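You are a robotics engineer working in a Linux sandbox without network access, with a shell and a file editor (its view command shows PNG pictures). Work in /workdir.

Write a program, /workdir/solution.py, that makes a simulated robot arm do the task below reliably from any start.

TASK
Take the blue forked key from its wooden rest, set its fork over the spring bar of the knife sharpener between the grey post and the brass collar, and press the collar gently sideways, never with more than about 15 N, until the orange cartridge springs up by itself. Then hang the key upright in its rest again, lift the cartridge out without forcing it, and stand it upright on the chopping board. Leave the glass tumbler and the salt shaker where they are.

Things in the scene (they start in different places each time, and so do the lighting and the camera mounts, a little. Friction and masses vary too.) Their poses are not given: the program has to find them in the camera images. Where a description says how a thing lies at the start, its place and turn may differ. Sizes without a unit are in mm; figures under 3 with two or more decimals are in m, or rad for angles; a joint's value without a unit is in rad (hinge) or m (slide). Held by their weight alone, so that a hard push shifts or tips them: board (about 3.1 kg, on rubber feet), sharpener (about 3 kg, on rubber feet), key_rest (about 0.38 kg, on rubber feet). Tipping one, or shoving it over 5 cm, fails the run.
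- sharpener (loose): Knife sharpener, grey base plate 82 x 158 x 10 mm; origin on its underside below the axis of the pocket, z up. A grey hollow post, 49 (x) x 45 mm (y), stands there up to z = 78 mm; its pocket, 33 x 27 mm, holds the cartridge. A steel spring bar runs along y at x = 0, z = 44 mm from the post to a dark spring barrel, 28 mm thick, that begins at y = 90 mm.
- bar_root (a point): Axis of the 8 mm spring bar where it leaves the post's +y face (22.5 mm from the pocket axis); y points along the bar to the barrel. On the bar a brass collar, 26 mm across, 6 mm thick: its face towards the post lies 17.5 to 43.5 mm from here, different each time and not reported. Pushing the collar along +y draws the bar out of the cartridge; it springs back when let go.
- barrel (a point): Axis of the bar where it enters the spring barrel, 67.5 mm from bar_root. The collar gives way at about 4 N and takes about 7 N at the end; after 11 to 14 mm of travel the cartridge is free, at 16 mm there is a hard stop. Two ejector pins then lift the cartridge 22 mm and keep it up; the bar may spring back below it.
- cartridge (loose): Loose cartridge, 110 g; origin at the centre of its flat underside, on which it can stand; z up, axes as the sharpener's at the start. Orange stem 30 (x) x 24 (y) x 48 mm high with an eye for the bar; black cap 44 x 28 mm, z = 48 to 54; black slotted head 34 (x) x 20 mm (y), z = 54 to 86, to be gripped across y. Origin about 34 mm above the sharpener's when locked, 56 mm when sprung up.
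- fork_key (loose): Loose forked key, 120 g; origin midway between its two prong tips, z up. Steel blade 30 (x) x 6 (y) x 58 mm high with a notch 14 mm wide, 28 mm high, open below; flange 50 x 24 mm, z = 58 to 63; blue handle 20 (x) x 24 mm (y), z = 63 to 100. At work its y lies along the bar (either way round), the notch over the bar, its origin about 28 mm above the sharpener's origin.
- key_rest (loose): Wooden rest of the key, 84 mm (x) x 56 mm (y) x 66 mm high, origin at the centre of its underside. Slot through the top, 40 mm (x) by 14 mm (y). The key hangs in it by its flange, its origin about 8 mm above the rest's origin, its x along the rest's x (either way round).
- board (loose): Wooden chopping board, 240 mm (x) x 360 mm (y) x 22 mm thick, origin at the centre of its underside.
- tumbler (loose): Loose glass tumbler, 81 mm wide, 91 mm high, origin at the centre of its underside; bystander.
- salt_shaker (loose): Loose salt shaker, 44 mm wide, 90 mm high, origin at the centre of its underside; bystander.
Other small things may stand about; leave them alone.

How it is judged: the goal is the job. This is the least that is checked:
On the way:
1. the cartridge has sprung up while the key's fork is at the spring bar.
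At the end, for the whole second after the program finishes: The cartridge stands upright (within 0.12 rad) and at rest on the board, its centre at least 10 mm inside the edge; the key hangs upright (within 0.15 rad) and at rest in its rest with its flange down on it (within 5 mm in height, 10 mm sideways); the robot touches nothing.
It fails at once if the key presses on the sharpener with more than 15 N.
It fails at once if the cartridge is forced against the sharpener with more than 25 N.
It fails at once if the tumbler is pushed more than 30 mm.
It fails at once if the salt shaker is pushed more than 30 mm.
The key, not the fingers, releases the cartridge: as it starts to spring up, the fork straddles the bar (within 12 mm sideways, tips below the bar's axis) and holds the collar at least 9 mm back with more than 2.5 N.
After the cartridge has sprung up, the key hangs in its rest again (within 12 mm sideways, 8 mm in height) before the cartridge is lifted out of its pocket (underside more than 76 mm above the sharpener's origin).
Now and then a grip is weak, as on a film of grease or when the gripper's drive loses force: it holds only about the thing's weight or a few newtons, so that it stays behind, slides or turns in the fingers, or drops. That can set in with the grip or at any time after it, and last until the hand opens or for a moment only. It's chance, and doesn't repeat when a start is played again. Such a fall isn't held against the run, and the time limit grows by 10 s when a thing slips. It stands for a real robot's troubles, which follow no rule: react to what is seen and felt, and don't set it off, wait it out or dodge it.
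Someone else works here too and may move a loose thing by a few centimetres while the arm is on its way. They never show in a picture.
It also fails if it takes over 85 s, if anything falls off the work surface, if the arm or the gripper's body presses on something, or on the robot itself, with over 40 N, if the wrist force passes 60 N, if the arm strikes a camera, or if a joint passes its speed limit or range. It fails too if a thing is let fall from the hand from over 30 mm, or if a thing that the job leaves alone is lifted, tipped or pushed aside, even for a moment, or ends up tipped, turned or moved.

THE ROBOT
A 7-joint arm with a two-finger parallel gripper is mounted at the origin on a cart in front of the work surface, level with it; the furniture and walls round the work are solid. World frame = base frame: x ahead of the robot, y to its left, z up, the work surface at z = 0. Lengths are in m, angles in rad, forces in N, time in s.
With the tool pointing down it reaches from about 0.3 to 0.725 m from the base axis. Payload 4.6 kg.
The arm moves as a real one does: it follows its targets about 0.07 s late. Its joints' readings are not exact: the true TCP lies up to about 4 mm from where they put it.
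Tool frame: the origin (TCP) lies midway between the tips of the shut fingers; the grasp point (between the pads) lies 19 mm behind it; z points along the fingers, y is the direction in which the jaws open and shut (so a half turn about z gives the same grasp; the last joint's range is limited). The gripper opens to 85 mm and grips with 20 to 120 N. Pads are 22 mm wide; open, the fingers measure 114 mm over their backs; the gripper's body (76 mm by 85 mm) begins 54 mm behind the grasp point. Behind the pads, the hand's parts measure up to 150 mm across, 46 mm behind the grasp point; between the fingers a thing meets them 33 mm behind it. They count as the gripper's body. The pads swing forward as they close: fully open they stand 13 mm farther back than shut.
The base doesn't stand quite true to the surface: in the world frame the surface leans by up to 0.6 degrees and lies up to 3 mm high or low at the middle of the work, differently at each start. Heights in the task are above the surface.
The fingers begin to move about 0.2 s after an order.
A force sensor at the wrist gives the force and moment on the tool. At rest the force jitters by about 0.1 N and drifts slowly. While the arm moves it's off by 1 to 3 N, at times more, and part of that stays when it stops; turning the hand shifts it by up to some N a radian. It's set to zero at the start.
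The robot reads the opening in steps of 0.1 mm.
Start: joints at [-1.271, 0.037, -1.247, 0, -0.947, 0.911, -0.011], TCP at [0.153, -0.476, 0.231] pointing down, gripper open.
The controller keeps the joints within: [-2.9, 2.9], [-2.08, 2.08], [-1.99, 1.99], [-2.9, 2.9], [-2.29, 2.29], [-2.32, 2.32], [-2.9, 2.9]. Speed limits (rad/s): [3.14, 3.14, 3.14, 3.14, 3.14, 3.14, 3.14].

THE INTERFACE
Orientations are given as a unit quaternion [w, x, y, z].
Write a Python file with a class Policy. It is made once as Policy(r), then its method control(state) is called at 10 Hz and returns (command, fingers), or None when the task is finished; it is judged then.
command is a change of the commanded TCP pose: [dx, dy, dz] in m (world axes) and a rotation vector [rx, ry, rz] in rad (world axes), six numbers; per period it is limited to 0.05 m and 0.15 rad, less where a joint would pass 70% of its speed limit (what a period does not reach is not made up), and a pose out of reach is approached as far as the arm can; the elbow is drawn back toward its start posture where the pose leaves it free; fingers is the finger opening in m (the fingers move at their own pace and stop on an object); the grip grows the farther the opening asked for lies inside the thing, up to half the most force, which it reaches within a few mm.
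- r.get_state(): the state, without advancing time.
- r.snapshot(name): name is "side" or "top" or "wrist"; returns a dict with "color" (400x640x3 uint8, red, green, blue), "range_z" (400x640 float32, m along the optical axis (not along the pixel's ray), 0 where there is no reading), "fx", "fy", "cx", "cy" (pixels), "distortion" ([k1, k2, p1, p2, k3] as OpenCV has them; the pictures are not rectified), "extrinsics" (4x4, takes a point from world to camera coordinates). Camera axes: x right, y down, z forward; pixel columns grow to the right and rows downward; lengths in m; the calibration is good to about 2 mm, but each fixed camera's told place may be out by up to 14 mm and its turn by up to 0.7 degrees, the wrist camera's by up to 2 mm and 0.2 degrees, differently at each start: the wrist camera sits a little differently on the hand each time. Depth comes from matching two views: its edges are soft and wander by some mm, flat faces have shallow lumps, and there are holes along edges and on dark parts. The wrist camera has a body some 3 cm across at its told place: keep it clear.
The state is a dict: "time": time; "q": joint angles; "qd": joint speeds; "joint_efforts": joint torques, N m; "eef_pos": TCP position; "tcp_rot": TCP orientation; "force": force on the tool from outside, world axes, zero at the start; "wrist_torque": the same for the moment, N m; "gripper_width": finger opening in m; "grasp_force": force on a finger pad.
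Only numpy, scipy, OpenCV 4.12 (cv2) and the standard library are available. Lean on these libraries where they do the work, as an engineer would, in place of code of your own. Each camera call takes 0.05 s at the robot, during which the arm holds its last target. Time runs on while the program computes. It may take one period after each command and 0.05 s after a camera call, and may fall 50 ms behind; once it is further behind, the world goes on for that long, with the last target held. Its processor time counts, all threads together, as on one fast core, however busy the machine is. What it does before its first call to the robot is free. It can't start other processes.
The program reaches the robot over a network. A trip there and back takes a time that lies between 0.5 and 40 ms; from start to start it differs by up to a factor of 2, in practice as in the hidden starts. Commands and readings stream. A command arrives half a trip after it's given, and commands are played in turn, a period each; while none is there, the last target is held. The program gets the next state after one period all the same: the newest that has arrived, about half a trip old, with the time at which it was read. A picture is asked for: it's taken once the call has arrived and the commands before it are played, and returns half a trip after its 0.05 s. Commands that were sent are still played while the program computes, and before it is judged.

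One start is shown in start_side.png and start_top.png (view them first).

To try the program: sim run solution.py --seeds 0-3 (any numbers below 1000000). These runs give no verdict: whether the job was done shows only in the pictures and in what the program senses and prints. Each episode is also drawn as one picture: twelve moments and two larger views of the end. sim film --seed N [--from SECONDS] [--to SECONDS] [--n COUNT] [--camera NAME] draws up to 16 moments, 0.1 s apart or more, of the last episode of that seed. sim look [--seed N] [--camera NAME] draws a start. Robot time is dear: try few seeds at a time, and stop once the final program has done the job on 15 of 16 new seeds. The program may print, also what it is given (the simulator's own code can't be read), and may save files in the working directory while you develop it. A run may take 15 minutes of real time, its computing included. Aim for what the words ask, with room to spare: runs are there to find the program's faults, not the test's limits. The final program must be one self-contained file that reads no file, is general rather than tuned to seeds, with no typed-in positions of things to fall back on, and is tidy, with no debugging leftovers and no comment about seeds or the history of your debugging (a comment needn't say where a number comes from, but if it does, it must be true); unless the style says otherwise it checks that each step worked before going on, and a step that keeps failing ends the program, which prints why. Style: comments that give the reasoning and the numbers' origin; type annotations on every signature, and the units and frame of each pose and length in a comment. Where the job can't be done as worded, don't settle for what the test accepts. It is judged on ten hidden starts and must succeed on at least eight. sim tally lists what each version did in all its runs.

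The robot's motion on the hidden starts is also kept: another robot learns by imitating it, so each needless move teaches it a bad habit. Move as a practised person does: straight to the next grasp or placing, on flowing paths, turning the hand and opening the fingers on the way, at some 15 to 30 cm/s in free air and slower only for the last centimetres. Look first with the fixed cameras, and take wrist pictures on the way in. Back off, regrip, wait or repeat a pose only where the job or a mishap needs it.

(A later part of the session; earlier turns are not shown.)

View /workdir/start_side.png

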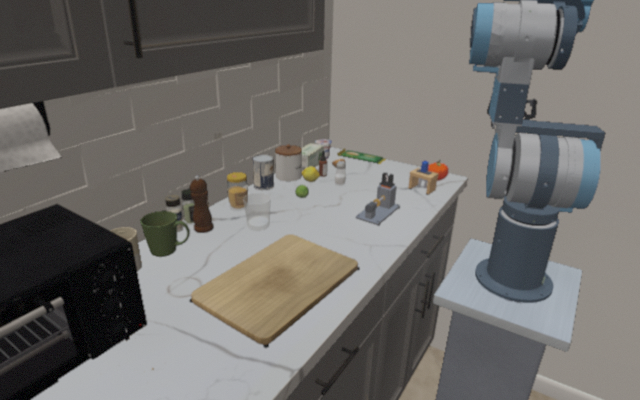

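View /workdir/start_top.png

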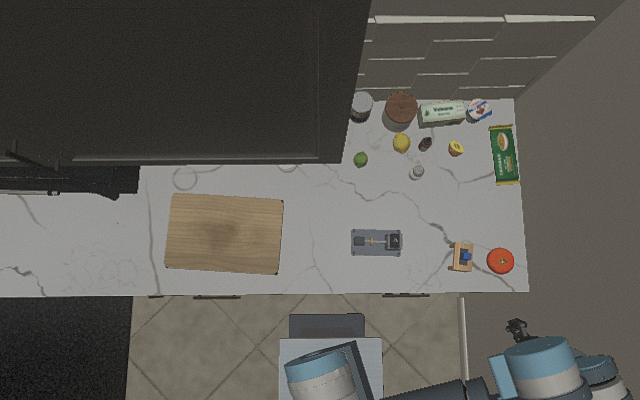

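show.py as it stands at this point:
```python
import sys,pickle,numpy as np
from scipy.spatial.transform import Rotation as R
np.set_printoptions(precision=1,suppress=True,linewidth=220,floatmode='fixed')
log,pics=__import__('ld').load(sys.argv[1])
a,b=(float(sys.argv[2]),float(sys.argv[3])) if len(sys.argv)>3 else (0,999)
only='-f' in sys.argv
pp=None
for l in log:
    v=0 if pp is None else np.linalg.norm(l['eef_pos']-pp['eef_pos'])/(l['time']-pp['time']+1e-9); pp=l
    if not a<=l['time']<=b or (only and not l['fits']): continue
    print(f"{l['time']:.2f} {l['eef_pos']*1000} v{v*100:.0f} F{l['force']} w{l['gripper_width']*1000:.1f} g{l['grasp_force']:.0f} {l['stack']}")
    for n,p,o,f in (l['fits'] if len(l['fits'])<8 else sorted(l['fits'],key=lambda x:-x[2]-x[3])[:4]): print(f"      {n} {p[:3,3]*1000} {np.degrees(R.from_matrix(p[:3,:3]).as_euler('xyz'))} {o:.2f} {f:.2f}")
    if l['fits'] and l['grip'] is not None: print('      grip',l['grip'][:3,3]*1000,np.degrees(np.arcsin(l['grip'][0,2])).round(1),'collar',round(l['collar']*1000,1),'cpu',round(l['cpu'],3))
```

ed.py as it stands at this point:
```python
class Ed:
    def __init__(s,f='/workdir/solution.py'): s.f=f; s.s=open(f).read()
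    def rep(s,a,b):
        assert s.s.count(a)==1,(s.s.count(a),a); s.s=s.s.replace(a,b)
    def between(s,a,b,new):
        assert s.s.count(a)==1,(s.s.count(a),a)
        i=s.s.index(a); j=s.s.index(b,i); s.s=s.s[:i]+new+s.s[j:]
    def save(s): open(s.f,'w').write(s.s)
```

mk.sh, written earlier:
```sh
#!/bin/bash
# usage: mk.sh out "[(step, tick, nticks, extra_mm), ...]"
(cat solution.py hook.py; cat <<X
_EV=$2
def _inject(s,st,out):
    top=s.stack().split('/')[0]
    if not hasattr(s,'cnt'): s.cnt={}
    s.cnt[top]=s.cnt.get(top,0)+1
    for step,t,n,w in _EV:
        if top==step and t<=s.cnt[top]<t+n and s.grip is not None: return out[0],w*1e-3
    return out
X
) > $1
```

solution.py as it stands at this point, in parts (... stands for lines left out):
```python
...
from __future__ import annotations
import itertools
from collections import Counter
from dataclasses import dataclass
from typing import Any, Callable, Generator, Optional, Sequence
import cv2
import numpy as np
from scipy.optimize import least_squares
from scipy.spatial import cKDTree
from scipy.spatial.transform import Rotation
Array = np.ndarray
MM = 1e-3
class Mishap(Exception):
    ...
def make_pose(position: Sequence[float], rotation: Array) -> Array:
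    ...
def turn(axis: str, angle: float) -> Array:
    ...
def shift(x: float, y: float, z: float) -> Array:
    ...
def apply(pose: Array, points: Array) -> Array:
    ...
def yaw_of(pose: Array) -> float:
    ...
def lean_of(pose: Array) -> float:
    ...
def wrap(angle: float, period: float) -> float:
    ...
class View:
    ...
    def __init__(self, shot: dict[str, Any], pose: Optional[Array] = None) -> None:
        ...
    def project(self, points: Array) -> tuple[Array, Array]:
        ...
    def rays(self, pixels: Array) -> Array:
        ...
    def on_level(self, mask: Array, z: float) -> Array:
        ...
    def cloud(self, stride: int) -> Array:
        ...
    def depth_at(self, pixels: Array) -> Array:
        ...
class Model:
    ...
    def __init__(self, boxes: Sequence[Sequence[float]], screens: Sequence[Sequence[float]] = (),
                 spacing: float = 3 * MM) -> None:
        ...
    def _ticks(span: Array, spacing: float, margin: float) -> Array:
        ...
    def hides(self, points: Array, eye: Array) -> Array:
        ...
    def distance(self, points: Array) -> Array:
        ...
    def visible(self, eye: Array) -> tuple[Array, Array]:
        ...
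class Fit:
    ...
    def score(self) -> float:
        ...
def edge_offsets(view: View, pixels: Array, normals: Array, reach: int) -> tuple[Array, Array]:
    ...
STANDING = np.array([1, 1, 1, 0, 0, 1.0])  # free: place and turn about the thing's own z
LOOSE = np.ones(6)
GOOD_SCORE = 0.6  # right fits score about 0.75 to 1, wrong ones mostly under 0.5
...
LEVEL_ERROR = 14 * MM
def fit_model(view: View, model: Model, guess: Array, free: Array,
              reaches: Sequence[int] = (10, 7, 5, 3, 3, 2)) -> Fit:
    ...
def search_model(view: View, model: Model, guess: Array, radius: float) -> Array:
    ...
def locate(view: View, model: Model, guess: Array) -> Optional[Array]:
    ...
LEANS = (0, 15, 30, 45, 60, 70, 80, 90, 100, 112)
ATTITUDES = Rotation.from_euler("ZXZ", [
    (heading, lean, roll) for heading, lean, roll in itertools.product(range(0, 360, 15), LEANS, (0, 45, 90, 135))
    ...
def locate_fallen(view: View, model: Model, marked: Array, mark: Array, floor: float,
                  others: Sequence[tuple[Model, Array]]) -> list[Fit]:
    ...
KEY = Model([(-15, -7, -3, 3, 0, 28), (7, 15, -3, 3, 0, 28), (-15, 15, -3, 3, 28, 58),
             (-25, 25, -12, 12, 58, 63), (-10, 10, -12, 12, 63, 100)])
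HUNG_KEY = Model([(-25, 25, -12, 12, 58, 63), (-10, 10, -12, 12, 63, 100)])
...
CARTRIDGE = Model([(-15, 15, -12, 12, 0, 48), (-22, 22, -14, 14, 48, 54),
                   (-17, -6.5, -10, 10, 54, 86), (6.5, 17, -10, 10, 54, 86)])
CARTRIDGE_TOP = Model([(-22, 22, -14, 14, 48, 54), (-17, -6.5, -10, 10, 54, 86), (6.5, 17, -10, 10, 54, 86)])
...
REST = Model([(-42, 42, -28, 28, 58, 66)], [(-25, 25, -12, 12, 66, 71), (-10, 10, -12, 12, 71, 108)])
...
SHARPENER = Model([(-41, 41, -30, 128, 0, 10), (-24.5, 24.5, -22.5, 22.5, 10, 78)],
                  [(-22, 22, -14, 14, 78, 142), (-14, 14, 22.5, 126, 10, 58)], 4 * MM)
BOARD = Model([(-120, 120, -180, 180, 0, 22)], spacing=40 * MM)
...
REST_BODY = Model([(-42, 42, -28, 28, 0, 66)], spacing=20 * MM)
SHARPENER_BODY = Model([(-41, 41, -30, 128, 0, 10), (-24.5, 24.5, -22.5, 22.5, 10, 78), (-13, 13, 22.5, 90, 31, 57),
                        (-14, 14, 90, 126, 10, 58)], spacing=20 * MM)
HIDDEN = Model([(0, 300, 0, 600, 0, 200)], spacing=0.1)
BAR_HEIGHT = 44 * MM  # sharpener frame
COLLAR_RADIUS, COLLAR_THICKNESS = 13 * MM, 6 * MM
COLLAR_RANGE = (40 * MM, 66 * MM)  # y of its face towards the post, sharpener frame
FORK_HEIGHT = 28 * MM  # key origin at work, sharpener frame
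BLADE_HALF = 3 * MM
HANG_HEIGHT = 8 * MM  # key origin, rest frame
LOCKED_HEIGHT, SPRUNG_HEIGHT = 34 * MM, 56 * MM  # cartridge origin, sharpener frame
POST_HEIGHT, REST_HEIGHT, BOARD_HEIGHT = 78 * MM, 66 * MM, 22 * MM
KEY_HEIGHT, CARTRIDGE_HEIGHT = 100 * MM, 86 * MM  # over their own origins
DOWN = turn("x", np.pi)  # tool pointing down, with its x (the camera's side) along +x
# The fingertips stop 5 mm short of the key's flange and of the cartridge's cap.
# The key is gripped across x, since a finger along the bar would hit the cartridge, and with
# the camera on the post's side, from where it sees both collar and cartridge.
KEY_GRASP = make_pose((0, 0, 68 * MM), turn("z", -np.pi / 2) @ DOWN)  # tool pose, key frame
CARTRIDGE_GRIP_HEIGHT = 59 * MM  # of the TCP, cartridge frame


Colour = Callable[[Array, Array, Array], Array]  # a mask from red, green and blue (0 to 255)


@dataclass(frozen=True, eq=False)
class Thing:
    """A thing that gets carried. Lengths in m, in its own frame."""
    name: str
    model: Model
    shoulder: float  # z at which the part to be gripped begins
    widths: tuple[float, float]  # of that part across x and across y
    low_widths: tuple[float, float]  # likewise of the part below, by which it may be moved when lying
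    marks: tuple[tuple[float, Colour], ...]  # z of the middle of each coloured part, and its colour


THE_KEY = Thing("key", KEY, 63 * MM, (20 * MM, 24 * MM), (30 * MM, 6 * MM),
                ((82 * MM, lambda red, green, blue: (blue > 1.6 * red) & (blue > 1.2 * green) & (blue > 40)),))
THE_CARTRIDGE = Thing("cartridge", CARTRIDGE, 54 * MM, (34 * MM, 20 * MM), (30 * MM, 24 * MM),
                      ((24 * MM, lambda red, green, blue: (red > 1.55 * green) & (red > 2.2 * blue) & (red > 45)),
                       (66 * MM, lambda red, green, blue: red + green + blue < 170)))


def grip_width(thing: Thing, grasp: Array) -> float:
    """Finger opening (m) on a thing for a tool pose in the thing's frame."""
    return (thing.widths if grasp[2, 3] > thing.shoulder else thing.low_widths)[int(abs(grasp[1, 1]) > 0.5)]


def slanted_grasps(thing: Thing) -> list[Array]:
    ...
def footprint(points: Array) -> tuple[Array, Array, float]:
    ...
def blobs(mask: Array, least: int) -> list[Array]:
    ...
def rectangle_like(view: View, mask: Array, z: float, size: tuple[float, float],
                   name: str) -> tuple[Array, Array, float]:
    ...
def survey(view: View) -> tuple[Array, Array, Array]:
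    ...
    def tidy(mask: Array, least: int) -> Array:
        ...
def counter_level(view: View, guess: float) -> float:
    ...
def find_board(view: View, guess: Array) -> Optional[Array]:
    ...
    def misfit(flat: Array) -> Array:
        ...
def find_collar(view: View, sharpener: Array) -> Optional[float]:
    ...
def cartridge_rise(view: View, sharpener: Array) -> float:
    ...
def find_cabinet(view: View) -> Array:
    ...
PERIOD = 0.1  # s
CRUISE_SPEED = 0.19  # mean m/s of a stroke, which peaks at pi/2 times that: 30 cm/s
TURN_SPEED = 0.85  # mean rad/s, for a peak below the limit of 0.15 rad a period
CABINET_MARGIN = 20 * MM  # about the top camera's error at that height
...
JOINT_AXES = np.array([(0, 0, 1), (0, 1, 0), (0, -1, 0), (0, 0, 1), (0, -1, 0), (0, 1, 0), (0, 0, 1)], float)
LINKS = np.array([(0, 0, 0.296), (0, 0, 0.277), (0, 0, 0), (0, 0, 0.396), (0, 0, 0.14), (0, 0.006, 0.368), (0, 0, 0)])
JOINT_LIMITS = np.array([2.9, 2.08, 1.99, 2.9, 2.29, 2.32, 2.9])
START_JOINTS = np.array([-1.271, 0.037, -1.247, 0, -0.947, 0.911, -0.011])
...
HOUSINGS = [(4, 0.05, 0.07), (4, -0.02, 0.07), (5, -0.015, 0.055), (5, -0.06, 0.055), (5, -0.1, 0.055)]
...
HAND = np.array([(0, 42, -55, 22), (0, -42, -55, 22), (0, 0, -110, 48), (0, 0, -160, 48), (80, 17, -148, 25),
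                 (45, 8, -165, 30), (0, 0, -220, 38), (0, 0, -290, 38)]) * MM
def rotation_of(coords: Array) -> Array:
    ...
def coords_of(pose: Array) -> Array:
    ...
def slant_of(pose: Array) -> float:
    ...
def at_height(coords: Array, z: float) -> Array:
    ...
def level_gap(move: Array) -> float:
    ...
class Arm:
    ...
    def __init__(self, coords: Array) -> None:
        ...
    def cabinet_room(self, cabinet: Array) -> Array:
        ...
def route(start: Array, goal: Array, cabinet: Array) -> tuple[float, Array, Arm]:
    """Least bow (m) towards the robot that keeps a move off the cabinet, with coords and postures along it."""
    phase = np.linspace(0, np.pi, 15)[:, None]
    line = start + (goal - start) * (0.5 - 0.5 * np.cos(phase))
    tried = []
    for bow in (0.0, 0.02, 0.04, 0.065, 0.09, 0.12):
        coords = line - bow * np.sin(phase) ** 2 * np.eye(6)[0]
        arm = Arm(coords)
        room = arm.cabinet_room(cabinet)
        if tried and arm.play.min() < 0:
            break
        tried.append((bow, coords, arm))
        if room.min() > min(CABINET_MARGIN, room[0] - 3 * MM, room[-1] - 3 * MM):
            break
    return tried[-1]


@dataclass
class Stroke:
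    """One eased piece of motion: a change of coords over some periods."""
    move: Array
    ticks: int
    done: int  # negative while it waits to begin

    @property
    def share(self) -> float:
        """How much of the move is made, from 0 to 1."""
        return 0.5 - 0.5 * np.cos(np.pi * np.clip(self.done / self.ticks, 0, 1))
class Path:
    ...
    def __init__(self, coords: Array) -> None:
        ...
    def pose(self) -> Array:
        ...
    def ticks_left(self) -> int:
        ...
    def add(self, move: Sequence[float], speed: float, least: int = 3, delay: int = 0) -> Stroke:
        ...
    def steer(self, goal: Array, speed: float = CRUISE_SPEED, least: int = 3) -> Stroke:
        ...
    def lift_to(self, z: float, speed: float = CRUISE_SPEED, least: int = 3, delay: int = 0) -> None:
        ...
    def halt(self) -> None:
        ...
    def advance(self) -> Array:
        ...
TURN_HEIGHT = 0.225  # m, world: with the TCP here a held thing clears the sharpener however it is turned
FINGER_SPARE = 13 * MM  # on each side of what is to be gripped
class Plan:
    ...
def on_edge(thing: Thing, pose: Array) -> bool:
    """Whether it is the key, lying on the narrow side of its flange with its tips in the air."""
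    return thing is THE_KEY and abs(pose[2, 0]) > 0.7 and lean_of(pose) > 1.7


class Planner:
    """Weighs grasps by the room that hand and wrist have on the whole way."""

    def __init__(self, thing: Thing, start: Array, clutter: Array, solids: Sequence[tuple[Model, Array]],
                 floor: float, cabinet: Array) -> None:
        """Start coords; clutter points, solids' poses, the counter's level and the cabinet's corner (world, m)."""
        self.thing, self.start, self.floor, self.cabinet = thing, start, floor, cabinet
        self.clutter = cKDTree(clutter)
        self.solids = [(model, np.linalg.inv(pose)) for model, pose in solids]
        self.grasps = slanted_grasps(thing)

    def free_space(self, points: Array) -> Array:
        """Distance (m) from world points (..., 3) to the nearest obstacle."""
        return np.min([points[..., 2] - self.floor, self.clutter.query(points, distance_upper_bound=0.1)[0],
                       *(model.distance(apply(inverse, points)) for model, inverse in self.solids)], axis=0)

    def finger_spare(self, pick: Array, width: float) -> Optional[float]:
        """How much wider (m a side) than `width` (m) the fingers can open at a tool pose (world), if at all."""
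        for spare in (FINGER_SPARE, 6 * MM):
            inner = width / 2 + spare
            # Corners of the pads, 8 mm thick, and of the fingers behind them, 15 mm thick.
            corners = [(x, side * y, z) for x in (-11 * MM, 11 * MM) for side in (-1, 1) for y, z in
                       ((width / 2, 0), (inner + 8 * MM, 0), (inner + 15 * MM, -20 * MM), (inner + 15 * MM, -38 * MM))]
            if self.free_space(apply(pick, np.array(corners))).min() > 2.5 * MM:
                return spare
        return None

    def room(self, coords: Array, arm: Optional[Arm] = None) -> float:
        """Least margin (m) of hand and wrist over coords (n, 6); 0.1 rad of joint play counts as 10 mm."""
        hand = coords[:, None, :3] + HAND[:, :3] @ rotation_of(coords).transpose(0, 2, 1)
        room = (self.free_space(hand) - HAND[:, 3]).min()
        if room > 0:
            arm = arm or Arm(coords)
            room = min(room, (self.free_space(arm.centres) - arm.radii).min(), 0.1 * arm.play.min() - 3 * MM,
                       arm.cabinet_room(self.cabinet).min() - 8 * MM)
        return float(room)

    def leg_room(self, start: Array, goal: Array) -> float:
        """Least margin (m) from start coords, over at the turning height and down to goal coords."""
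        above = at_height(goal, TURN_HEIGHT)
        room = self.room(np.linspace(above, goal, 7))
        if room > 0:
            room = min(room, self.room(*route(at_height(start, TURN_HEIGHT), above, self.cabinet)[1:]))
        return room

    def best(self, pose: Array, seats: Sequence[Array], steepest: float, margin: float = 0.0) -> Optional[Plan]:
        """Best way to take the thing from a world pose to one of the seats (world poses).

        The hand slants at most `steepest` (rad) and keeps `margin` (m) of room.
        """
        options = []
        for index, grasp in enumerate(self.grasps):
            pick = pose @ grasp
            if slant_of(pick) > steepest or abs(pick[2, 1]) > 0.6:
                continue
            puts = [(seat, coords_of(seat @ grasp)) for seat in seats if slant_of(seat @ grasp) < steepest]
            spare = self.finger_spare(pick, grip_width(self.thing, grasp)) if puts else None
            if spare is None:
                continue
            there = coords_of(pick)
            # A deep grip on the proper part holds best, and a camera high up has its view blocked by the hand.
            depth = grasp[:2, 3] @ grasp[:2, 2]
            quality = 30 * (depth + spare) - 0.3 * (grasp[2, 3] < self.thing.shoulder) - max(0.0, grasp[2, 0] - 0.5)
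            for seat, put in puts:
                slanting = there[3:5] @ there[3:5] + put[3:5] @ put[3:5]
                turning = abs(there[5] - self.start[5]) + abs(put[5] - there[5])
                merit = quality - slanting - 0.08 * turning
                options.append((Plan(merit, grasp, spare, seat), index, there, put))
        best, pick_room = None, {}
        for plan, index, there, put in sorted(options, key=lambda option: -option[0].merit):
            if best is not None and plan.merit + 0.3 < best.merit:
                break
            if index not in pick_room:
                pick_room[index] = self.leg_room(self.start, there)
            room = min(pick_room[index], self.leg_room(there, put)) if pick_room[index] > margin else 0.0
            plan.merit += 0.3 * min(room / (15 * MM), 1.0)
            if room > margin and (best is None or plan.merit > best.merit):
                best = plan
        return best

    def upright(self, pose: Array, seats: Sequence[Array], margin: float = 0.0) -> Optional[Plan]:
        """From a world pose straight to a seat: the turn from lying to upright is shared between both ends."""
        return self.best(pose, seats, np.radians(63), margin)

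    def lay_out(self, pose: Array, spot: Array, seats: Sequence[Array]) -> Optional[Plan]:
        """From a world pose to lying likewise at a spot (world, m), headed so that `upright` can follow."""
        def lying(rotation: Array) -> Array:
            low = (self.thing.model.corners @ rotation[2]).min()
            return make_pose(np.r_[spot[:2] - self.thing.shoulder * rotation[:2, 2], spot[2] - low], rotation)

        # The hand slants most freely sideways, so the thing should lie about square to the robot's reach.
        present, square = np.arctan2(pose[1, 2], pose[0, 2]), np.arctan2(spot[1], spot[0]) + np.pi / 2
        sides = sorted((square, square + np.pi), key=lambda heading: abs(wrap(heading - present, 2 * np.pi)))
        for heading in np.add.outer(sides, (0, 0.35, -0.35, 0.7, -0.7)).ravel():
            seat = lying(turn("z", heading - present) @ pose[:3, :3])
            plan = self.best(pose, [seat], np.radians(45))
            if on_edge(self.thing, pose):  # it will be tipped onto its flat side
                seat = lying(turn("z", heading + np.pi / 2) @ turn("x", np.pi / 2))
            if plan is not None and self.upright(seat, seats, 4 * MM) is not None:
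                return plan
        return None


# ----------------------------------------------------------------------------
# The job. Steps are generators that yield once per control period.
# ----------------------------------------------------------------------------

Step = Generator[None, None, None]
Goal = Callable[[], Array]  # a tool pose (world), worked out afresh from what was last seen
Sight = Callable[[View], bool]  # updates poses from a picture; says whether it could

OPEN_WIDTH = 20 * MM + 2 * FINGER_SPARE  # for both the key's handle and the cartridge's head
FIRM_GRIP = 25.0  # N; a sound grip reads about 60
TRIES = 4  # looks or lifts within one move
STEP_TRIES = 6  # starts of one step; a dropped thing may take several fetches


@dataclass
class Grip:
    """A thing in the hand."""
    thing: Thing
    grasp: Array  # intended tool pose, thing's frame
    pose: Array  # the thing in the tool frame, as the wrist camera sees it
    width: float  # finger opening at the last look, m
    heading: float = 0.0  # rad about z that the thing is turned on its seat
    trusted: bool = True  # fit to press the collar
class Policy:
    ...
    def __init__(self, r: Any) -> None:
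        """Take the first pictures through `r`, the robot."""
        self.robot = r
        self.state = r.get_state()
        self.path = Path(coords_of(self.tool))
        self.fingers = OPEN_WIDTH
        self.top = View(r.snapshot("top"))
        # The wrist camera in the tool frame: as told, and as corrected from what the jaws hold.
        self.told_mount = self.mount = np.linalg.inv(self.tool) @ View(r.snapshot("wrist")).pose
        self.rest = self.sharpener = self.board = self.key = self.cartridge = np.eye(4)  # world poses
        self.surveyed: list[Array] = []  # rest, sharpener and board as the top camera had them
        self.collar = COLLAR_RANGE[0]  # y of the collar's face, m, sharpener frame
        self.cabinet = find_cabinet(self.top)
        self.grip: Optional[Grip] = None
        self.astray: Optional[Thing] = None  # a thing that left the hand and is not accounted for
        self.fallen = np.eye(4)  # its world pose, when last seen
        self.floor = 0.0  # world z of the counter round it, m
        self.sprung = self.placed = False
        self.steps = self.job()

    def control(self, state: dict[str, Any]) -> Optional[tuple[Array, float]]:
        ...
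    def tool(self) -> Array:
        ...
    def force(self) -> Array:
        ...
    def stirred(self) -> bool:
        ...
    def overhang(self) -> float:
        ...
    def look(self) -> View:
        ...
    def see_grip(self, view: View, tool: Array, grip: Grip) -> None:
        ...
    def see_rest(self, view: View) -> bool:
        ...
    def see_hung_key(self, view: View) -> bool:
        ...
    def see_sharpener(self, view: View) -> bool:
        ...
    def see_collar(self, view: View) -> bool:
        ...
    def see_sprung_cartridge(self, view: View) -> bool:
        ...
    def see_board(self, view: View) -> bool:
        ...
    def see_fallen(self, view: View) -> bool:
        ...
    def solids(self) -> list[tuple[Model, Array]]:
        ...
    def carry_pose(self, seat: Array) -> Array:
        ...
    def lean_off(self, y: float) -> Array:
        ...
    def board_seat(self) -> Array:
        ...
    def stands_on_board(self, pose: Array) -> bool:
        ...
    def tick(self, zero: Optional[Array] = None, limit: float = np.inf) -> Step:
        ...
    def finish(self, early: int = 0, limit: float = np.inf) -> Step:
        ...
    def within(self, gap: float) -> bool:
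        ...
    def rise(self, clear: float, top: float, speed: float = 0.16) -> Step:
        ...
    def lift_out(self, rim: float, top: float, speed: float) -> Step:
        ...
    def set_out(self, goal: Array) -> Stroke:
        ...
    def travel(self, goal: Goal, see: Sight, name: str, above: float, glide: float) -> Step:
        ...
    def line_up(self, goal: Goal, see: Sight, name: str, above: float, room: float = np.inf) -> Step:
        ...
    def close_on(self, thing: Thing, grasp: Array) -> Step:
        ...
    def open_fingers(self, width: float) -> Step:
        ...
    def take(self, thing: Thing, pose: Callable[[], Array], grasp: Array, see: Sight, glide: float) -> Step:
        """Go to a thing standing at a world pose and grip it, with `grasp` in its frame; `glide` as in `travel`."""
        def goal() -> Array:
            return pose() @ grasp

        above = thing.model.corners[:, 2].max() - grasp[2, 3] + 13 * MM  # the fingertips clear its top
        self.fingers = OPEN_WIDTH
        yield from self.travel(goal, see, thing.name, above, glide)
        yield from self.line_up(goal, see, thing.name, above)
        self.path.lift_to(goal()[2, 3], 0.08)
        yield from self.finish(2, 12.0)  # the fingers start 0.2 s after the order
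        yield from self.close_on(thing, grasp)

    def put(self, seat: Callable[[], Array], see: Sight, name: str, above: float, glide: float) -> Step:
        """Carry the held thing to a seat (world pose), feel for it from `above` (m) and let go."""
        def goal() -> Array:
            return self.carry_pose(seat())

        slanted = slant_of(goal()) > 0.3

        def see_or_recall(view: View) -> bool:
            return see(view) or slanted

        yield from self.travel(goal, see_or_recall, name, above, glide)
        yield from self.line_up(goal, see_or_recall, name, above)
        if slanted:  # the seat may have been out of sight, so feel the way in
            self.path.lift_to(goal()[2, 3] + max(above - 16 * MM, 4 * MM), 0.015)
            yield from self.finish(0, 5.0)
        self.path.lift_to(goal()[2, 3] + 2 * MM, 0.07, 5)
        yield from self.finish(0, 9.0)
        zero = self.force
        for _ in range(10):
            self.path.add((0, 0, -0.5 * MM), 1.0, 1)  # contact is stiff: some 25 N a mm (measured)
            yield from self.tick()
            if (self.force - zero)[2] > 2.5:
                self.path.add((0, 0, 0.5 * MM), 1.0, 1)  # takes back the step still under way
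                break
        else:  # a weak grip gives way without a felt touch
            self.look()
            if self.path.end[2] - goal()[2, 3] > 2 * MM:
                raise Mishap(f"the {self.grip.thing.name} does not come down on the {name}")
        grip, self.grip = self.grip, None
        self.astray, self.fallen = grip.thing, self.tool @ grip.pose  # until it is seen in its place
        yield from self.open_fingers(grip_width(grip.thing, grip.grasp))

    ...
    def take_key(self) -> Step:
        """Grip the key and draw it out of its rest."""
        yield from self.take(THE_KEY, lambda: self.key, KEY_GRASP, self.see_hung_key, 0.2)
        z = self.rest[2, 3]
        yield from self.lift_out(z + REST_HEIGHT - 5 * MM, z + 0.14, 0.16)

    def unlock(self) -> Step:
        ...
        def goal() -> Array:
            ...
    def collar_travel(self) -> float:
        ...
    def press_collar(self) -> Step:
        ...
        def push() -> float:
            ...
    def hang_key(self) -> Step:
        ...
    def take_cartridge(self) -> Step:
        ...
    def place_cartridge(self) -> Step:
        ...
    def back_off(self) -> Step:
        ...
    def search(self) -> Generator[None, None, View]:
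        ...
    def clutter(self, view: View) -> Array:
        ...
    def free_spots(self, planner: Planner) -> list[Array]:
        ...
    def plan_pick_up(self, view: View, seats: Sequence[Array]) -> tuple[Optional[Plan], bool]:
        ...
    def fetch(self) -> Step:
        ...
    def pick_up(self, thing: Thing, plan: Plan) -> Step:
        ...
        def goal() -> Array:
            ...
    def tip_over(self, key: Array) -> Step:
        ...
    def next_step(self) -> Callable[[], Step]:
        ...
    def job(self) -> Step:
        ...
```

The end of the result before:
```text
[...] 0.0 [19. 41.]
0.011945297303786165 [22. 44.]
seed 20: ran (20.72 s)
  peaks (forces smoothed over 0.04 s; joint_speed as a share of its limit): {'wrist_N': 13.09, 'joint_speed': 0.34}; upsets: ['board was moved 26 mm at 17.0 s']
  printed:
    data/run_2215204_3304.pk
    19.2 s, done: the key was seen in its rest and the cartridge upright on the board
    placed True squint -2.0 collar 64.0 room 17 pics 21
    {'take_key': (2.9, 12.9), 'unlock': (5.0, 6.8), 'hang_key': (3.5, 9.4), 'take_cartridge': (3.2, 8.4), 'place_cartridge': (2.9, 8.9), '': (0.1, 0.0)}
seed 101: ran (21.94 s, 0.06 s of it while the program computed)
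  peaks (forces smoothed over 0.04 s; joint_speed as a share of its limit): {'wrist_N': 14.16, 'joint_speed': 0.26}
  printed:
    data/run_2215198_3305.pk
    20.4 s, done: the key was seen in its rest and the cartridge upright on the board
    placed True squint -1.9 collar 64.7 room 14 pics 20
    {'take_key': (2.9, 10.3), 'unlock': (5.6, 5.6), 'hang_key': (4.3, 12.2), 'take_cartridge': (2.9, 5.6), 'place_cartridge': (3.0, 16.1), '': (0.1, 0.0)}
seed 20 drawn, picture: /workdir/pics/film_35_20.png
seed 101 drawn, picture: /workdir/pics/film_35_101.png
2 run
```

```bash
cd /workdir && python3 show.py 2215198 14.8 21; python3 show.py 2215204 14.6 16.6
```

```text
14.80 [ 498.4 -246.2  165.0] v26 F[-2.9  0.5 -1.4] w46.0 g0 take_cartridge/take/travel
14.90 [ 502.4 -219.1  165.0] v27 F[-1.9  1.6  0.9] w46.0 g0 take_cartridge/take/travel
15.00 [ 506.6 -191.2  165.1] v28 F[-0.2  0.7 -3.1] w46.0 g0 take_cartridge/take/travel
15.10 [ 510.6 -163.5  165.1] v28 F[ 0.0 -1.5  1.0] w46.0 g0 take_cartridge/take/travel
15.20 [ 514.6 -136.8  165.1] v27 F[-1.1 -2.1 -1.0] w46.0 g0 take_cartridge/take/travel
15.30 [ 518.3 -111.7  165.1] v25 F[-1.9 -1.5  0.6] w46.0 g0 take_cartridge/take/travel
15.40 [521.6 -89.0 164.9] v23 F[-1.8 -2.1  0.4] w46.0 g0 take_cartridge/take/travel
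      SHARPENER [527.1 -34.1  -3.4] [0.0 0.0 5.7] 0.87 0.96
      CARTRIDGE_TOP [526.4 -33.7  53.3] [0.0 0.0 5.7] 0.83 0.88
15.58 [524.5 -68.3 163.0] v11 F[-1.8 -4.5 -0.2] w46.0 g0 take_cartridge/take/line_up
15.68 [525.5 -54.6 159.8] v14 F[-1.8 -4.1 -0.6] w46.0 g0 take_cartridge/take/finish
      SHARPENER [527.3 -35.0  -3.3] [0.0 0.0 5.4] 0.86 0.97
      CARTRIDGE_TOP [527.4 -34.3  52.8] [0.0 0.0 5.4] 0.98 0.86
15.87 [526.3 -42.3 155.1] v7 F[-2.8 -4.5  0.8] w46.0 g0 take_cartridge/take/finish
15.97 [526.9 -36.9 148.1] v9 F[-2.6 -3.8  1.2] w46.0 g0 take_cartridge/take/finish
16.07 [527.3 -34.6 136.7] v12 F[-3.1 -2.9  0.4] w46.0 g0 take_cartridge/take/close_on
16.17 [527.3 -34.5 124.4] v12 F[-2.4 -3.9 -0.5] w46.0 g0 take_cartridge/take/close_on
16.27 [527.1 -34.5 115.2] v9 F[-1.9 -3.7 -0.8] w46.0 g0 take_cartridge/take/close_on
16.37 [527.1 -34.5 111.9] v3 F[-1.9 -3.5 -0.1] w36.4 g0 take_cartridge/take/close_on
16.47 [527.3 -34.6 111.8] v0 F[-1.9 -3.6  0.0] w21.4 g0 take_cartridge/take/close_on
16.57 [527.3 -34.6 111.8] v0 F[-2.7 -3.7  1.3] w18.7 g61 take_cartridge/lift_out
16.67 [527.4 -34.6 111.9] v0 F[-2.8 -3.6  1.0] w18.7 g61 take_cartridge/lift_out
16.77 [527.4 -34.6 113.0] v1 F[-2.9 -3.8 -1.5] w18.7 g61 take_cartridge/lift_out
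16.87 [527.7 -34.6 117.2] v4 F[-2.1 -4.0 -2.2] w18.7 g61 take_cartridge/lift_out
16.97 [527.6 -34.6 123.3] v6 F[-2.9 -3.0 -0.7] w18.7 g61 take_cartridge/lift_out
17.07 [527.6 -34.6 130.4] v7 F[-1.9 -3.5 -1.7] w18.7 g61 place_cartridge/put/travel
      CARTRIDGE [528.3 -35.2  73.4] [-0.0 -0.6  5.4] 0.95 0.89
      grip [-1.2 -0.0 58.9] 1.2 collar 64.7 cpu 0.031
17.25 [527.4 -34.1 138.1] v4 F[-1.6 -3.3 -2.5] w18.7 g61 place_cartridge/put/travel
17.35 [525.2 -30.0 144.0] v8 F[-1.7 -4.6 -1.3] w18.7 g61 place_cartridge/put/travel
17.45 [521.5 -20.3 150.3] v12 F[-1.5 -3.2 -2.2] w18.7 g61 place_cartridge/put/travel
17.55 [513.9  -5.2 153.6] v17 F[-1.4 -4.5 -2.5] w18.7 g61 place_cartridge/put/travel
17.65 [504.8  14.4 154.7] v22 F[-1.3 -3.4 -1.9] w18.7 g61 place_cartridge/put/travel
17.75 [494.1  37.5 154.7] v25 F[-3.8 -4.2  0.4] w18.7 g61 place_cartridge/put/travel
17.85 [482.2  63.0 154.4] v28 F[ 0.9 -3.3 -1.1] w18.7 g61 place_cartridge/put/travel
17.95 [470.0  89.5 151.9] v29 F[-2.8 -4.3 -3.1] w18.7 g61 place_cartridge/put/travel
18.05 [457.7 115.9 145.8] v30 F[-2.1 -4.7 -1.4] w18.7 g61 place_cartridge/put/travel
18.15 [446.0 140.8 137.0] v29 F[-3.1 -1.4 -2.2] w18.7 g61 place_cartridge/put/travel
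      CARTRIDGE [443.2 146.7  75.7] [0.0 0.1 5.4] 0.95 0.92
      grip [-1.4 -0.0 58.7] 1.4 collar 64.7 cpu 0.063
18.33 [434.5 164.2 126.1] v15 F[-0.6 -5.4  0.3] w18.7 g61 place_cartridge/put/line_up
18.43 [427.5 181.4 117.5] v20 F[-1.6 -2.7 -0.6] w18.7 g61 place_cartridge/put/line_up
18.53 [420.5 197.5 109.1] v19 F[-2.1 -4.2 -2.1] w18.7 g61 place_cartridge/put/line_up/finish
18.63 [416.6 207.6 103.5] v12 F[-1.8 -4.1 -1.5] w18.7 g61 place_cartridge/put/finish
      CARTRIDGE [416.3 209.0  43.8] [ 0.0 -0.0  5.4] 0.96 0.90
      grip [-1.3 -0.0 58.6] 1.4 collar 64.7 cpu 0.035
18.82 [415.6 211.3  98.9] v3 F[-2.3 -4.4 -0.0] w18.7 g61 place_cartridge/put/finish
18.92 [416.8 211.6  93.9] v5 F[-1.7 -4.1 -1.2] w18.7 g61 place_cartridge/put/finish
19.02 [418.4 211.6  87.5] v7 F[-1.4 -4.0 -1.3] w18.7 g61 place_cartridge/put/finish
19.12 [419.1 211.5  82.0] v6 F[-2.2 -4.4 -1.5] w18.7 g61 place_cartridge/put/finish
19.22 [419.1 211.4  77.9] v4 F[-2.2 -4.4 -1.3] w18.7 g61 place_cartridge/put
19.32 [419.1 211.4  76.4] v2 F[-1.9 -3.9 -1.5] w18.7 g61 place_cartridge/put
19.42 [419.2 211.5  76.0] v0 F[-2.6 -3.9  0.5] w18.7 g61 place_cartridge/put
19.52 [419.3 211.5  75.9] v0 F[-5.0 -4.6  9.7] w18.7 g62 place_cartridge/put/open_fingers
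19.62 [419.4 211.6  75.8] v0 F[-6.2 -5.0 13.3] w18.7 g63 place_cartridge/put/open_fingers
19.72 [419.4 211.6  75.8] v0 F[-6.6 -5.2 13.6] w18.7 g63 place_cartridge/put/open_fingers
19.82 [419.4 211.6  75.6] v0 F[-1.9 -3.7 -0.1] w28.3 g0 place_cartridge/rise
19.92 [419.5 211.6  75.8] v0 F[-2.3 -4.1 -0.7] w43.3 g0 place_cartridge/rise
20.02 [419.2 211.4  80.6] v5 F[-1.6 -3.8 -1.2] w46.0 g0 place_cartridge/rise
20.12 [419.1 211.4  92.6] v12 F[-1.4 -3.4  1.2] w46.0 g0 place_cartridge/rise
20.22 [419.5 211.6 106.6] v14 F[-2.6 -2.6 -0.6] w46.0 g0 place_cartridge/finish
      CARTRIDGE [419.4 212.0  16.8] [-0.5  0.3  4.3] 0.95 0.89
20.40 [419.6 211.6 117.4] v6 F[-2.6 -3.3 -0.4] w46.0 g0 
14.61 [513.4 -63.6 157.4] v8 F[-3.5 -3.7 -0.4] w46.0 g0 take_cartridge/take/finish
      SHARPENER [519.5 -57.2  -2.5] [0.0 0.0 1.7] 0.97 0.99
      CARTRIDGE_TOP [520.2 -56.6  54.4] [0.0 0.0 1.7] 0.76 0.90
14.78 [516.5 -59.0 154.4] v4 F[-4.0 -4.6  0.1] w46.0 g0 take_cartridge/take/finish
14.88 [519.4 -57.4 149.0] v6 F[-4.0 -4.6  1.4] w46.0 g0 take_cartridge/take/finish
14.98 [520.3 -56.7 137.9] v11 F[-4.1 -4.3 -0.3] w46.0 g0 take_cartridge/take/close_on
15.08 [520.1 -56.7 125.7] v12 F[-3.1 -4.9 -0.1] w46.0 g0 take_cartridge/take/close_on
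15.18 [519.9 -56.8 116.7] v9 F[-4.7 -4.9 -0.4] w46.0 g0 take_cartridge/take/close_on
15.28 [519.9 -56.8 113.5] v3 F[-3.6 -4.3 -0.4] w36.4 g0 take_cartridge/take/close_on
15.38 [520.0 -56.8 113.5] v0 F[-3.6 -4.0  0.6] w21.4 g0 take_cartridge/take/close_on
15.48 [520.0 -56.9 113.5] v0 F[-3.9 -4.1  1.6] w18.8 g61 take_cartridge/lift_out
15.58 [520.0 -56.9 113.5] v0 F[-4.2 -4.7  1.4] w18.8 g61 take_cartridge/lift_out
15.68 [520.6 -56.9 114.7] v1 F[-3.3 -4.8 -1.5] w18.8 g61 take_cartridge/lift_out
15.78 [520.4 -56.9 118.7] v4 F[-3.2 -4.9 -1.7] w18.8 g61 take_cartridge/lift_out
15.88 [520.3 -56.9 124.7] v6 F[-3.5 -3.5 -1.1] w18.8 g61 take_cartridge/lift_out
15.98 [520.4 -56.9 131.7] v7 F[-2.6 -4.3 -0.9] w18.8 g61 place_cartridge/put/travel
      CARTRIDGE [520.4 -57.3  75.1] [-0.0 -0.2  1.7] 0.95 0.92
      grip [-0.1 -0.0 58.3] -0.2 collar 64.0 cpu 0.038
16.16 [520.1 -56.3 139.2] v4 F[-3.2 -4.2 -2.7] w18.8 g61 place_cartridge/put/travel
16.26 [517.2 -52.5 145.2] v8 F[-3.0 -4.8 -1.0] w18.8 g61 place_cartridge/put/travel
16.36 [511.0 -43.1 151.3] v13 F[-3.8 -5.7  0.0] w18.8 g61 place_cartridge/put/travel
16.46 [501.1 -28.3 154.5] v18 F[-4.4 -4.8 -1.0] w18.8 g61 place_cartridge/put/travel
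16.56 [489.6  -9.0 155.6] v22 F[-2.5 -5.5  0.2] w18.8 g61 place_cartridge/put/travel
```

```bash
cd /workdir && python3 - <<'E'
from ed import Ed
e=Ed()
e.rep("self.path.add((0, 0, 0.5 * MM), 1.0, 1)  # takes back the step still under way","self.path.add((0, 0, 0.8 * MM), 1.0, 1)  # takes back the steps still under way")
e.save()
E
./mk.sh dev.py "[('unlock',33,22,19.85),('back_off',0,12,19.85),('hang_key',0,36,19.85)]"; sim run dev.py --seeds 100,103
```

```text
seed 100: ran (38.95 s, 0.06 s of it while the program computed)
  peaks (forces smoothed over 0.04 s; joint_speed as a share of its limit): {'wrist_N': 11.09, 'joint_speed': 0.3}
  printed:
    data/run_2215925_3386.pk
    8.2 s, unlock: the cartridge did not spring up
    15.2 s, unlock: the key has slipped too far to press with
    37.4 s, done: the key was seen in its rest and the cartridge upright on the board
    placed True squint -2.0 collar 49.3 room 14 pics 42
    {'take_key': (5.7, 12.2), 'unlock': (10.5, 8.0), 'back_off': (0.8, 3.1), 'hang_key': (10.8, 8.8), 'take_cartridge': (2.8, 4.8), 'place_cartridge': (3.9, 11.4), '': (0.1, 0.0)}
    WEAK (7.2, 8) (15.9, 19) 56
seed 103: ran (21.96 s, 0.05 s of it while the program computed)
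  peaks (forces smoothed over 0.04 s; joint_speed as a share of its limit): {'wrist_N': 12.88, 'joint_speed': 0.34}; upsets: ['board was moved 18 mm at 17.6 s']
  printed:
    data/run_2215924_3387.pk
    20.4 s, done: the key was seen in its rest and the cartridge upright on the board
    placed True squint -1.3 collar 38.9 room 31 pics 20
    {'take_key': (3.3, 10.6), 'unlock': (4.4, 6.7), 'hang_key': (3.3, 11.4), 'take_cartridge': (3.3, 6.7), 'place_cartridge': (4.6, 13.8), '': (0.1, 0.0)}
    WEAK (7.5, 8) (11.3, 8) 37
seed 100 drawn, picture: /workdir/pics/film_37_100.png
seed 103 drawn, picture: /workdir/pics/film_37_103.png
2 run
```

```bash
cd /workdir && python3 show.py 2215925 6.8 9.2; python3 show.py 2215925 13.6 16.4;  python3 show.py 2215924 7.0 8.6
```

```text
6.85 [ 615.0 -168.6   93.0] v2 F[-2.6 -1.4 -0.9] w19.2 g59 unlock/press_collar
6.95 [ 616.1 -166.6   93.1] v2 F[-4.5 -4.2 -1.7] w19.2 g59 unlock/press_collar
7.05 [ 617.2 -164.2   93.2] v3 F[-4.1 -5.2 -2.4] w19.2 g59 unlock/press_collar
7.15 [ 618.4 -161.7   93.3] v3 F[-1.8 -0.8 -1.1] w19.9 g8 unlock/press_collar
7.25 [ 619.2 -159.9   93.5] v2 F[-2.6 -1.9 -1.3] w19.9 g8 unlock/finish
      KEY [ 618.6 -165.9   26.0] [ -3.3  -1.0 -22.4] 0.69 0.62
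      KEY [ 618.5 -165.6   25.8] [ -2.9  -1.0 -22.4] 0.85 0.81
      KEY [ 615.4 -173.1   26.4] [ -8.6  -1.0 -22.4] 0.94 0.95
      grip [13.8 -0.0 67.1] -8.6 collar 49.0 cpu 0.033
7.42 [ 619.2 -159.8   93.6] v0 F[-2.8 -1.1 -1.2] w19.9 g8 unlock/finish
7.52 [ 619.0 -160.7   93.6] v1 F[-1.1 -0.0 -1.1] w19.9 g8 unlock/lift_out
7.62 [ 618.3 -162.6   94.2] v2 F[-1.4 -0.7 -2.2] w19.9 g8 unlock/lift_out
7.72 [ 617.2 -163.3   99.5] v5 F[-1.4  0.3 -3.1] w19.9 g8 unlock/lift_out
7.82 [ 617.3 -163.5  113.0] v13 F[-1.8 -0.6 -1.3] w19.9 g8 unlock/lift_out
7.92 [ 617.5 -163.6  132.3] v19 F[-1.0  0.1 -0.8] w19.9 g8 unlock/lift_out
8.02 [ 617.7 -163.6  154.6] v22 F[-1.7  0.8 -1.0] w19.9 g8 unlock/lift_out
8.12 [ 617.8 -163.7  177.7] v23 F[-2.4  0.4 -2.0] w19.9 g8 unlock/lift_out
8.22 [ 618.0 -163.7  199.4] v22 F[-1.0 -0.2 -0.1] w19.9 g8 back_off/finish
      KEY [ 614.0 -176.8  135.4] [ -8.5  -1.1 -22.4] 0.94 0.90
      grip [13.7 -0.0 67.1] -8.5 collar 49.0 cpu 0.021
8.38 [ 617.8 -163.7  214.2] v9 F[-1.5 -0.1 -1.6] w19.9 g8 back_off/finish
8.48 [ 616.7 -163.4  217.4] v3 F[-1.5  0.4 -2.2] w19.9 g8 back_off/finish
8.58 [ 617.2 -163.6  224.7] v7 F[-1.5  0.5 -1.1] w19.9 g8 back_off
8.68 [ 617.5 -163.7  228.2] v3 F[-1.5  0.5 -0.6] w19.9 g8 hang_key/put/travel
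8.78 [ 617.3 -164.4  228.2] v1 F[-1.5  0.2 -1.5] w19.9 g8 hang_key/put/travel
8.88 [ 615.5 -168.3  227.9] v4 F[-2.5  0.6 -1.1] w19.9 g8 hang_key/put/travel
8.98 [ 611.1 -177.3  228.0] v10 F[-1.2  0.8 -0.6] w19.9 g8 hang_key/put/travel
9.08 [ 604.4 -191.1  228.0] v15 F[-2.4  0.1 -0.4] w19.9 g8 hang_key/put/travel
9.18 [ 596.2 -209.2  228.0] v20 F[-2.3  1.1 -1.4] w19.9 g8 hang_key/put/travel
13.61 [ 497.2 -413.1   74.2] v0 F[-2.3  1.1  3.8] w20.3 g6 take_key/take/close_on
13.71 [ 497.2 -413.2   74.3] v0 F[-2.9  2.8 11.3] w19.2 g58 take_key/lift_out
13.81 [ 497.4 -413.4   74.7] v0 F[-0.7  0.0 -1.8] w19.2 g58 take_key/lift_out
13.91 [ 497.0 -413.1   79.5] v5 F[-1.7  0.9 -3.0] w19.2 g58 take_key/lift_out
14.01 [ 497.0 -413.1   92.9] v13 F[-0.8 -0.3 -1.9] w19.2 g58 take_key/lift_out
14.11 [ 497.2 -413.4  112.2] v19 F[-0.5  0.5 -1.0] w19.2 g58 unlock/travel
      KEY [ 497.0 -414.1   47.5] [-0.6  0.0 -9.7] 0.82 0.88
      grip [ 0.7 -0.0 68.2] -0.5 collar 49.0 cpu 0.019
14.28 [ 497.5 -413.4  135.1] v14 F[-1.1 -1.8 -5.2] w19.2 g58 unlock/travel
14.38 [ 498.5 -408.9  155.8] v21 F[-1.0  0.5 -1.0] w19.2 g58 unlock/travel
14.47 [ 503.7 -399.7  177.3] v24 F[-1.2 -2.2 -0.4] w20.0 g19 unlock/travel
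      KEY [ 504.7 -397.9  112.4] [ -0.3  -0.1 -10.8] 0.96 0.93
      grip [ 0.3 -0.0 67.9] -0.3 collar 49.0 cpu 0.022
14.64 [ 511.7 -383.7  194.0] v15 F[-1.9 -1.9 -3.2] w20.0 g19 unlock/travel
14.74 [ 520.5 -364.7  202.6] v23 F[-0.4 -0.0 -0.6] w20.0 g19 unlock/travel
14.84 [ 532.1 -341.3  207.0] v27 F[-2.2  0.1  1.8] w20.0 g19 unlock/travel
14.94 [ 544.5 -315.6  207.0] v29 F[-1.4  0.2  0.0] w20.0 g19 unlock/travel
15.04 [ 557.4 -288.9  206.8] v30 F[-2.3  0.5 -0.6] w20.0 g19 unlock/travel
15.14 [ 570.2 -262.6  206.8] v29 F[-2.2 -1.3 -2.1] w20.0 g19 unlock/travel
15.24 [ 581.4 -237.6  206.6] v27 F[-1.9 -0.2 -3.0] w20.0 g19 back_off/finish
      KEY [ 583.7 -234.4  138.6] [ -0.4  -0.6 -19.3] 0.87 0.91
      SHARPENER [ 597.2 -213.4   -2.5] [  0.0   0.0 -22.4] 0.67 0.92
      SHARPENER [ 596.9 -212.6   -2.5] [  0.0   0.0 -23.5] 0.47 0.97
      SHARPENER [ 597.2 -213.3   -2.5] [  0.0   0.0 -22.4] 0.67 0.92
      grip [ 0.7 -0.0 67.9] -0.6 collar 49.0 cpu 0.074
15.41 [ 590.6 -218.9  207.6] v13 F[-1.6  0.5 -1.8] w19.2 g59 back_off/finish
15.51 [ 590.5 -219.4  214.3] v7 F[-1.5  0.4 -2.5] w19.2 g59 back_off/finish
15.61 [ 591.0 -219.9  224.4] v10 F[-0.8  0.6 -1.2] w20.0 g19 back_off
15.71 [ 591.2 -220.0  228.9] v4 F[-1.6  0.3 -1.0] w20.0 g19 hang_key/put/travel
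15.81 [ 590.9 -220.7  228.8] v1 F[-1.6  0.5 -1.2] w20.0 g19 hang_key/put/travel
15.91 [ 588.6 -225.5  228.3] v5 F[-1.1  1.1 -0.6] w20.0 g19 hang_key/put/travel
16.01 [ 583.5 -236.6  228.2] v12 F[-0.6  0.8 -1.0] w19.2 g59 hang_key/put/travel
      KEY [ 583.3 -239.2  160.1] [ -0.0  -0.8 -18.9] 0.89 0.93
      grip [ 0.1 -0.0 68.1] -0.2 collar 49.0 cpu 0.013
16.18 [ 575.1 -253.7  228.3] v11 F[-0.3  3.0 -1.5] w19.2 g59 hang_key/put/travel
16.27 [ 565.4 -272.9  228.2] v21 F[-2.0  1.2 -0.9] w19.2 g59 hang_key/put/travel
16.38 [ 553.0 -296.4  227.9] v27 F[-0.8 -0.3 -0.5] w19.2 g59 hang_key/put/travel
7.03 [ 574.2 -169.9   94.6] v0 F[ 2.6 -6.4 -2.6] w19.1 g59 unlock/press_collar
      KEY [ 574.4 -170.3   25.9] [-0.7 -0.1 19.5] 0.87 0.94
      grip [-0.0 -0.0 68.6] -0.3 collar 38.9 cpu 0.03
7.20 [ 574.2 -169.8   94.6] v0 F[ 2.7 -6.5 -2.5] w19.1 g59 unlock/press_collar
7.30 [ 574.0 -169.5   94.6] v0 F[ 2.8 -5.4 -2.4] w19.1 g59 unlock/press_collar
      KEY [ 574.3 -169.9   25.9] [-0.7 -0.1 19.5] 0.86 0.93
      grip [ 0.1 -0.0 68.6] -0.4 collar 38.9 cpu 0.028
7.47 [ 573.9 -169.3   94.5] v0 F[ 0.6 -2.0 -1.8] w19.9 g8 unlock/press_collar
7.58 [ 573.4 -168.9   94.3] v1 F[-0.3 -0.2 -1.5] w19.9 g8 unlock/finish
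      KEY [ 576.2 -176.7   26.3] [-4.7 -0.0 19.6] 0.81 0.80
      grip [ 7.9 -0.0 68.0] -4.4 collar 38.9 cpu 0.024
7.74 [ 573.2 -169.0   94.1] v0 F[-0.1  0.4 -1.6] w19.9 g8 unlock/finish
7.84 [ 573.8 -171.7   93.9] v3 F[-0.4  0.5 -0.8] w19.9 g8 unlock/lift_out
7.94 [ 575.9 -176.7   94.9] v5 F[-0.0  1.0 -1.5] w19.9 g8 unlock/lift_out
8.04 [ 576.8 -179.1  100.5] v6 F[-0.6  0.5 -1.9] w19.9 g8 unlock/lift_out
8.14 [ 577.0 -179.3  113.4] v13 F[-0.9  0.9 -2.8] w19.9 g8 unlock/lift_out
8.24 [ 577.2 -179.4  132.7] v19 F[-0.1 -0.4 -2.3] w19.9 g8 unlock/lift_out
8.34 [ 577.5 -179.5  155.1] v22 F[-1.5 -0.4 -1.7] w19.9 g8 unlock/lift_out
8.44 [ 577.7 -179.5  178.2] v23 F[ 0.6 -1.0 -0.0] w19.9 g8 unlock/lift_out
8.54 [ 577.8 -179.5  199.6] v21 F[-0.1  2.6 -0.7] w19.9 g8 hang_key/put/travel
      KEY [ 582.9 -193.7  135.5] [-9.5 -0.1 19.5] 0.87 0.93
      grip [14.6 -0.0 67.3] -9.1 collar 38.9 cpu 0.027
```

```bash
cd /workdir && python3 - <<'E'
from ed import Ed
e=Ed()
e.rep("the key has slipped too far to press with","the grip on the key is too weak or has slipped too far to press with")
e.between('THE_KEY = Thing(','def grip_width','''def is_blue(red: Array, green: Array, blue: Array) -> Array:
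    """The key's handle. Ratios rather than levels, since the lighting varies."""
    return (blue > 1.6 * red) & (blue > 1.2 * green) & (blue > 40)


def is_orange(red: Array, green: Array, blue: Array) -> Array:
    """The cartridge's stem; wood and brass are less red."""
    return (red > 1.55 * green) & (red > 2.2 * blue) & (red > 45)


def is_black(red: Array, green: Array, blue: Array) -> Array:
    """The cartridge's head, which hides the stem when it stands."""
    return red + green + blue < 170


THE_KEY = Thing("key", KEY, 63 * MM, (20 * MM, 24 * MM), (30 * MM, 6 * MM), ((82 * MM, is_blue),))
THE_CARTRIDGE = Thing("cartridge", CARTRIDGE, 54 * MM, (34 * MM, 20 * MM), (30 * MM, 24 * MM),
                      ((24 * MM, is_orange), (66 * MM, is_black)))


''')
e.rep("\n\n\nColour = Callable","\n\nColour = Callable")
e.rep('''        def goal() -> Array:
            return pose() @ grasp''','''        def goal() -> Array:
            return pose() @ grasp''')
e.rep("    trusted: bool = True  # fit to press the collar","    trusted: bool = True  # firm and straight enough to press the collar")
e.rep('''    """One eased piece of motion: a change of coords over some periods."""
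    move: Array
    ticks: int
    done: int  # negative while it waits to begin''','''    """One eased piece of motion."""
    move: Array  # change of coords (m, rad; world)
    ticks: int  # periods it takes
    done: int  # periods played; negative while it waits to begin''')
e.rep("        self.fingers = OPEN_WIDTH\n        self.top","        self.fingers = OPEN_WIDTH  # commanded opening, m\n        self.top")
e.rep("self.cabinet = find_cabinet(self.top)","self.cabinet = find_cabinet(self.top)  # its corner, world, m")
e.rep('''"""Carry the held thing to a seat (world pose), feel for it from `above` (m) and let go."""''','''"""Carry the held thing to `above` (m) over a seat (world pose), lower it until it touches and let go.

        `glide` (m) is as in `travel`.
        """''')
e.rep('''"""Go to a thing standing at a world pose and grip it, with `grasp` in its frame; `glide` as in `travel`."""''','''"""Go to a thing standing at a world pose and grip it, with the tool pose `grasp` in its frame.

        `glide` (m) is as in `travel`.
        """''')
e.rep('''        yield from self.lift_out(z + REST_HEIGHT - 5 * MM, z + 0.14, 0.16)''','''        # The arm's level move starts gently, so it may begin with the tips 5 mm short of the rim.
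        yield from self.lift_out(z + REST_HEIGHT - 5 * MM, z + 0.14, 0.16)''')
e.save()
import ast,re
s=open('solution.py').read(); t=ast.parse(s)
for n in ast.walk(t):
    if isinstance(n,ast.FunctionDef):
        if n.returns is None or any(a.annotation is None and a.arg!='self' for a in n.args.args): print('ann',n.name)
names={n.name for n in ast.walk(t) if isinstance(n,(ast.FunctionDef,ast.ClassDef))}|{n.id for n in ast.walk(t) if isinstance(n,ast.Name) and isinstance(n.ctx,ast.Store)}|{a.name for n in ast.walk(t) if isinstance(n,(ast.Import,ast.ImportFrom)) for a in n.names}|{n.attr for n in ast.walk(t) if isinstance(n,ast.Attribute) and isinstance(n.ctx,ast.Store)}
print([n for n in names if len(re.findall(r'\b'+re.escape(n)+r'\b',s))<2]); print([i+1 for i,l in enumerate(s.split('\n')) if len(l)>120], re.findall(r'(?i).*(?:seed|debug|todo).*',s))
E
cp solution.py v2.py; sim run solution.py --seeds 200-203
```

```text
['Policy', 'annotations', 'numpy']
[] []
seed 200: ran (23.11 s, 0.06 s of it while the program computed)
  peaks (forces smoothed over 0.04 s; joint_speed as a share of its limit): {'wrist_N': 9.85, 'joint_speed': 0.31}
  printed:
    21.8 s, done: the key was seen in its rest and the cartridge upright on the board
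seed 201: ran (21.18 s, 0.05 s of it while the program computed)
  peaks (forces smoothed over 0.04 s; joint_speed as a share of its limit): {'wrist_N': 11.16, 'joint_speed': 0.29}
  printed:
    19.9 s, done: the key was seen in its rest and the cartridge upright on the board
seed 202: ran (20.57 s, 0.07 s of it while the program computed)
  peaks (forces smoothed over 0.04 s; joint_speed as a share of its limit): {'wrist_N': 13.56, 'joint_speed': 0.32}
  printed:
    19.3 s, done: the key was seen in its rest and the cartridge upright on the board
seed 203: ran (21.57 s, 0.07 s of it while the program computed)
  peaks (forces smoothed over 0.04 s; joint_speed as a share of its limit): {'wrist_N': 13.16, 'joint_speed': 0.31}; upsets: ['board was moved 23 mm at 18.0 s']
  printed:
    20.2 s, done: the key was seen in its rest and the cartridge upright on the board
seed 200 drawn, picture: /workdir/pics/film_41_200.png
seed 201 drawn, picture: /workdir/pics/film_41_201.png
seed 202 drawn, picture: /workdir/pics/film_41_202.png
seed 203 drawn, picture: /workdir/pics/film_41_203.png
4 run
```

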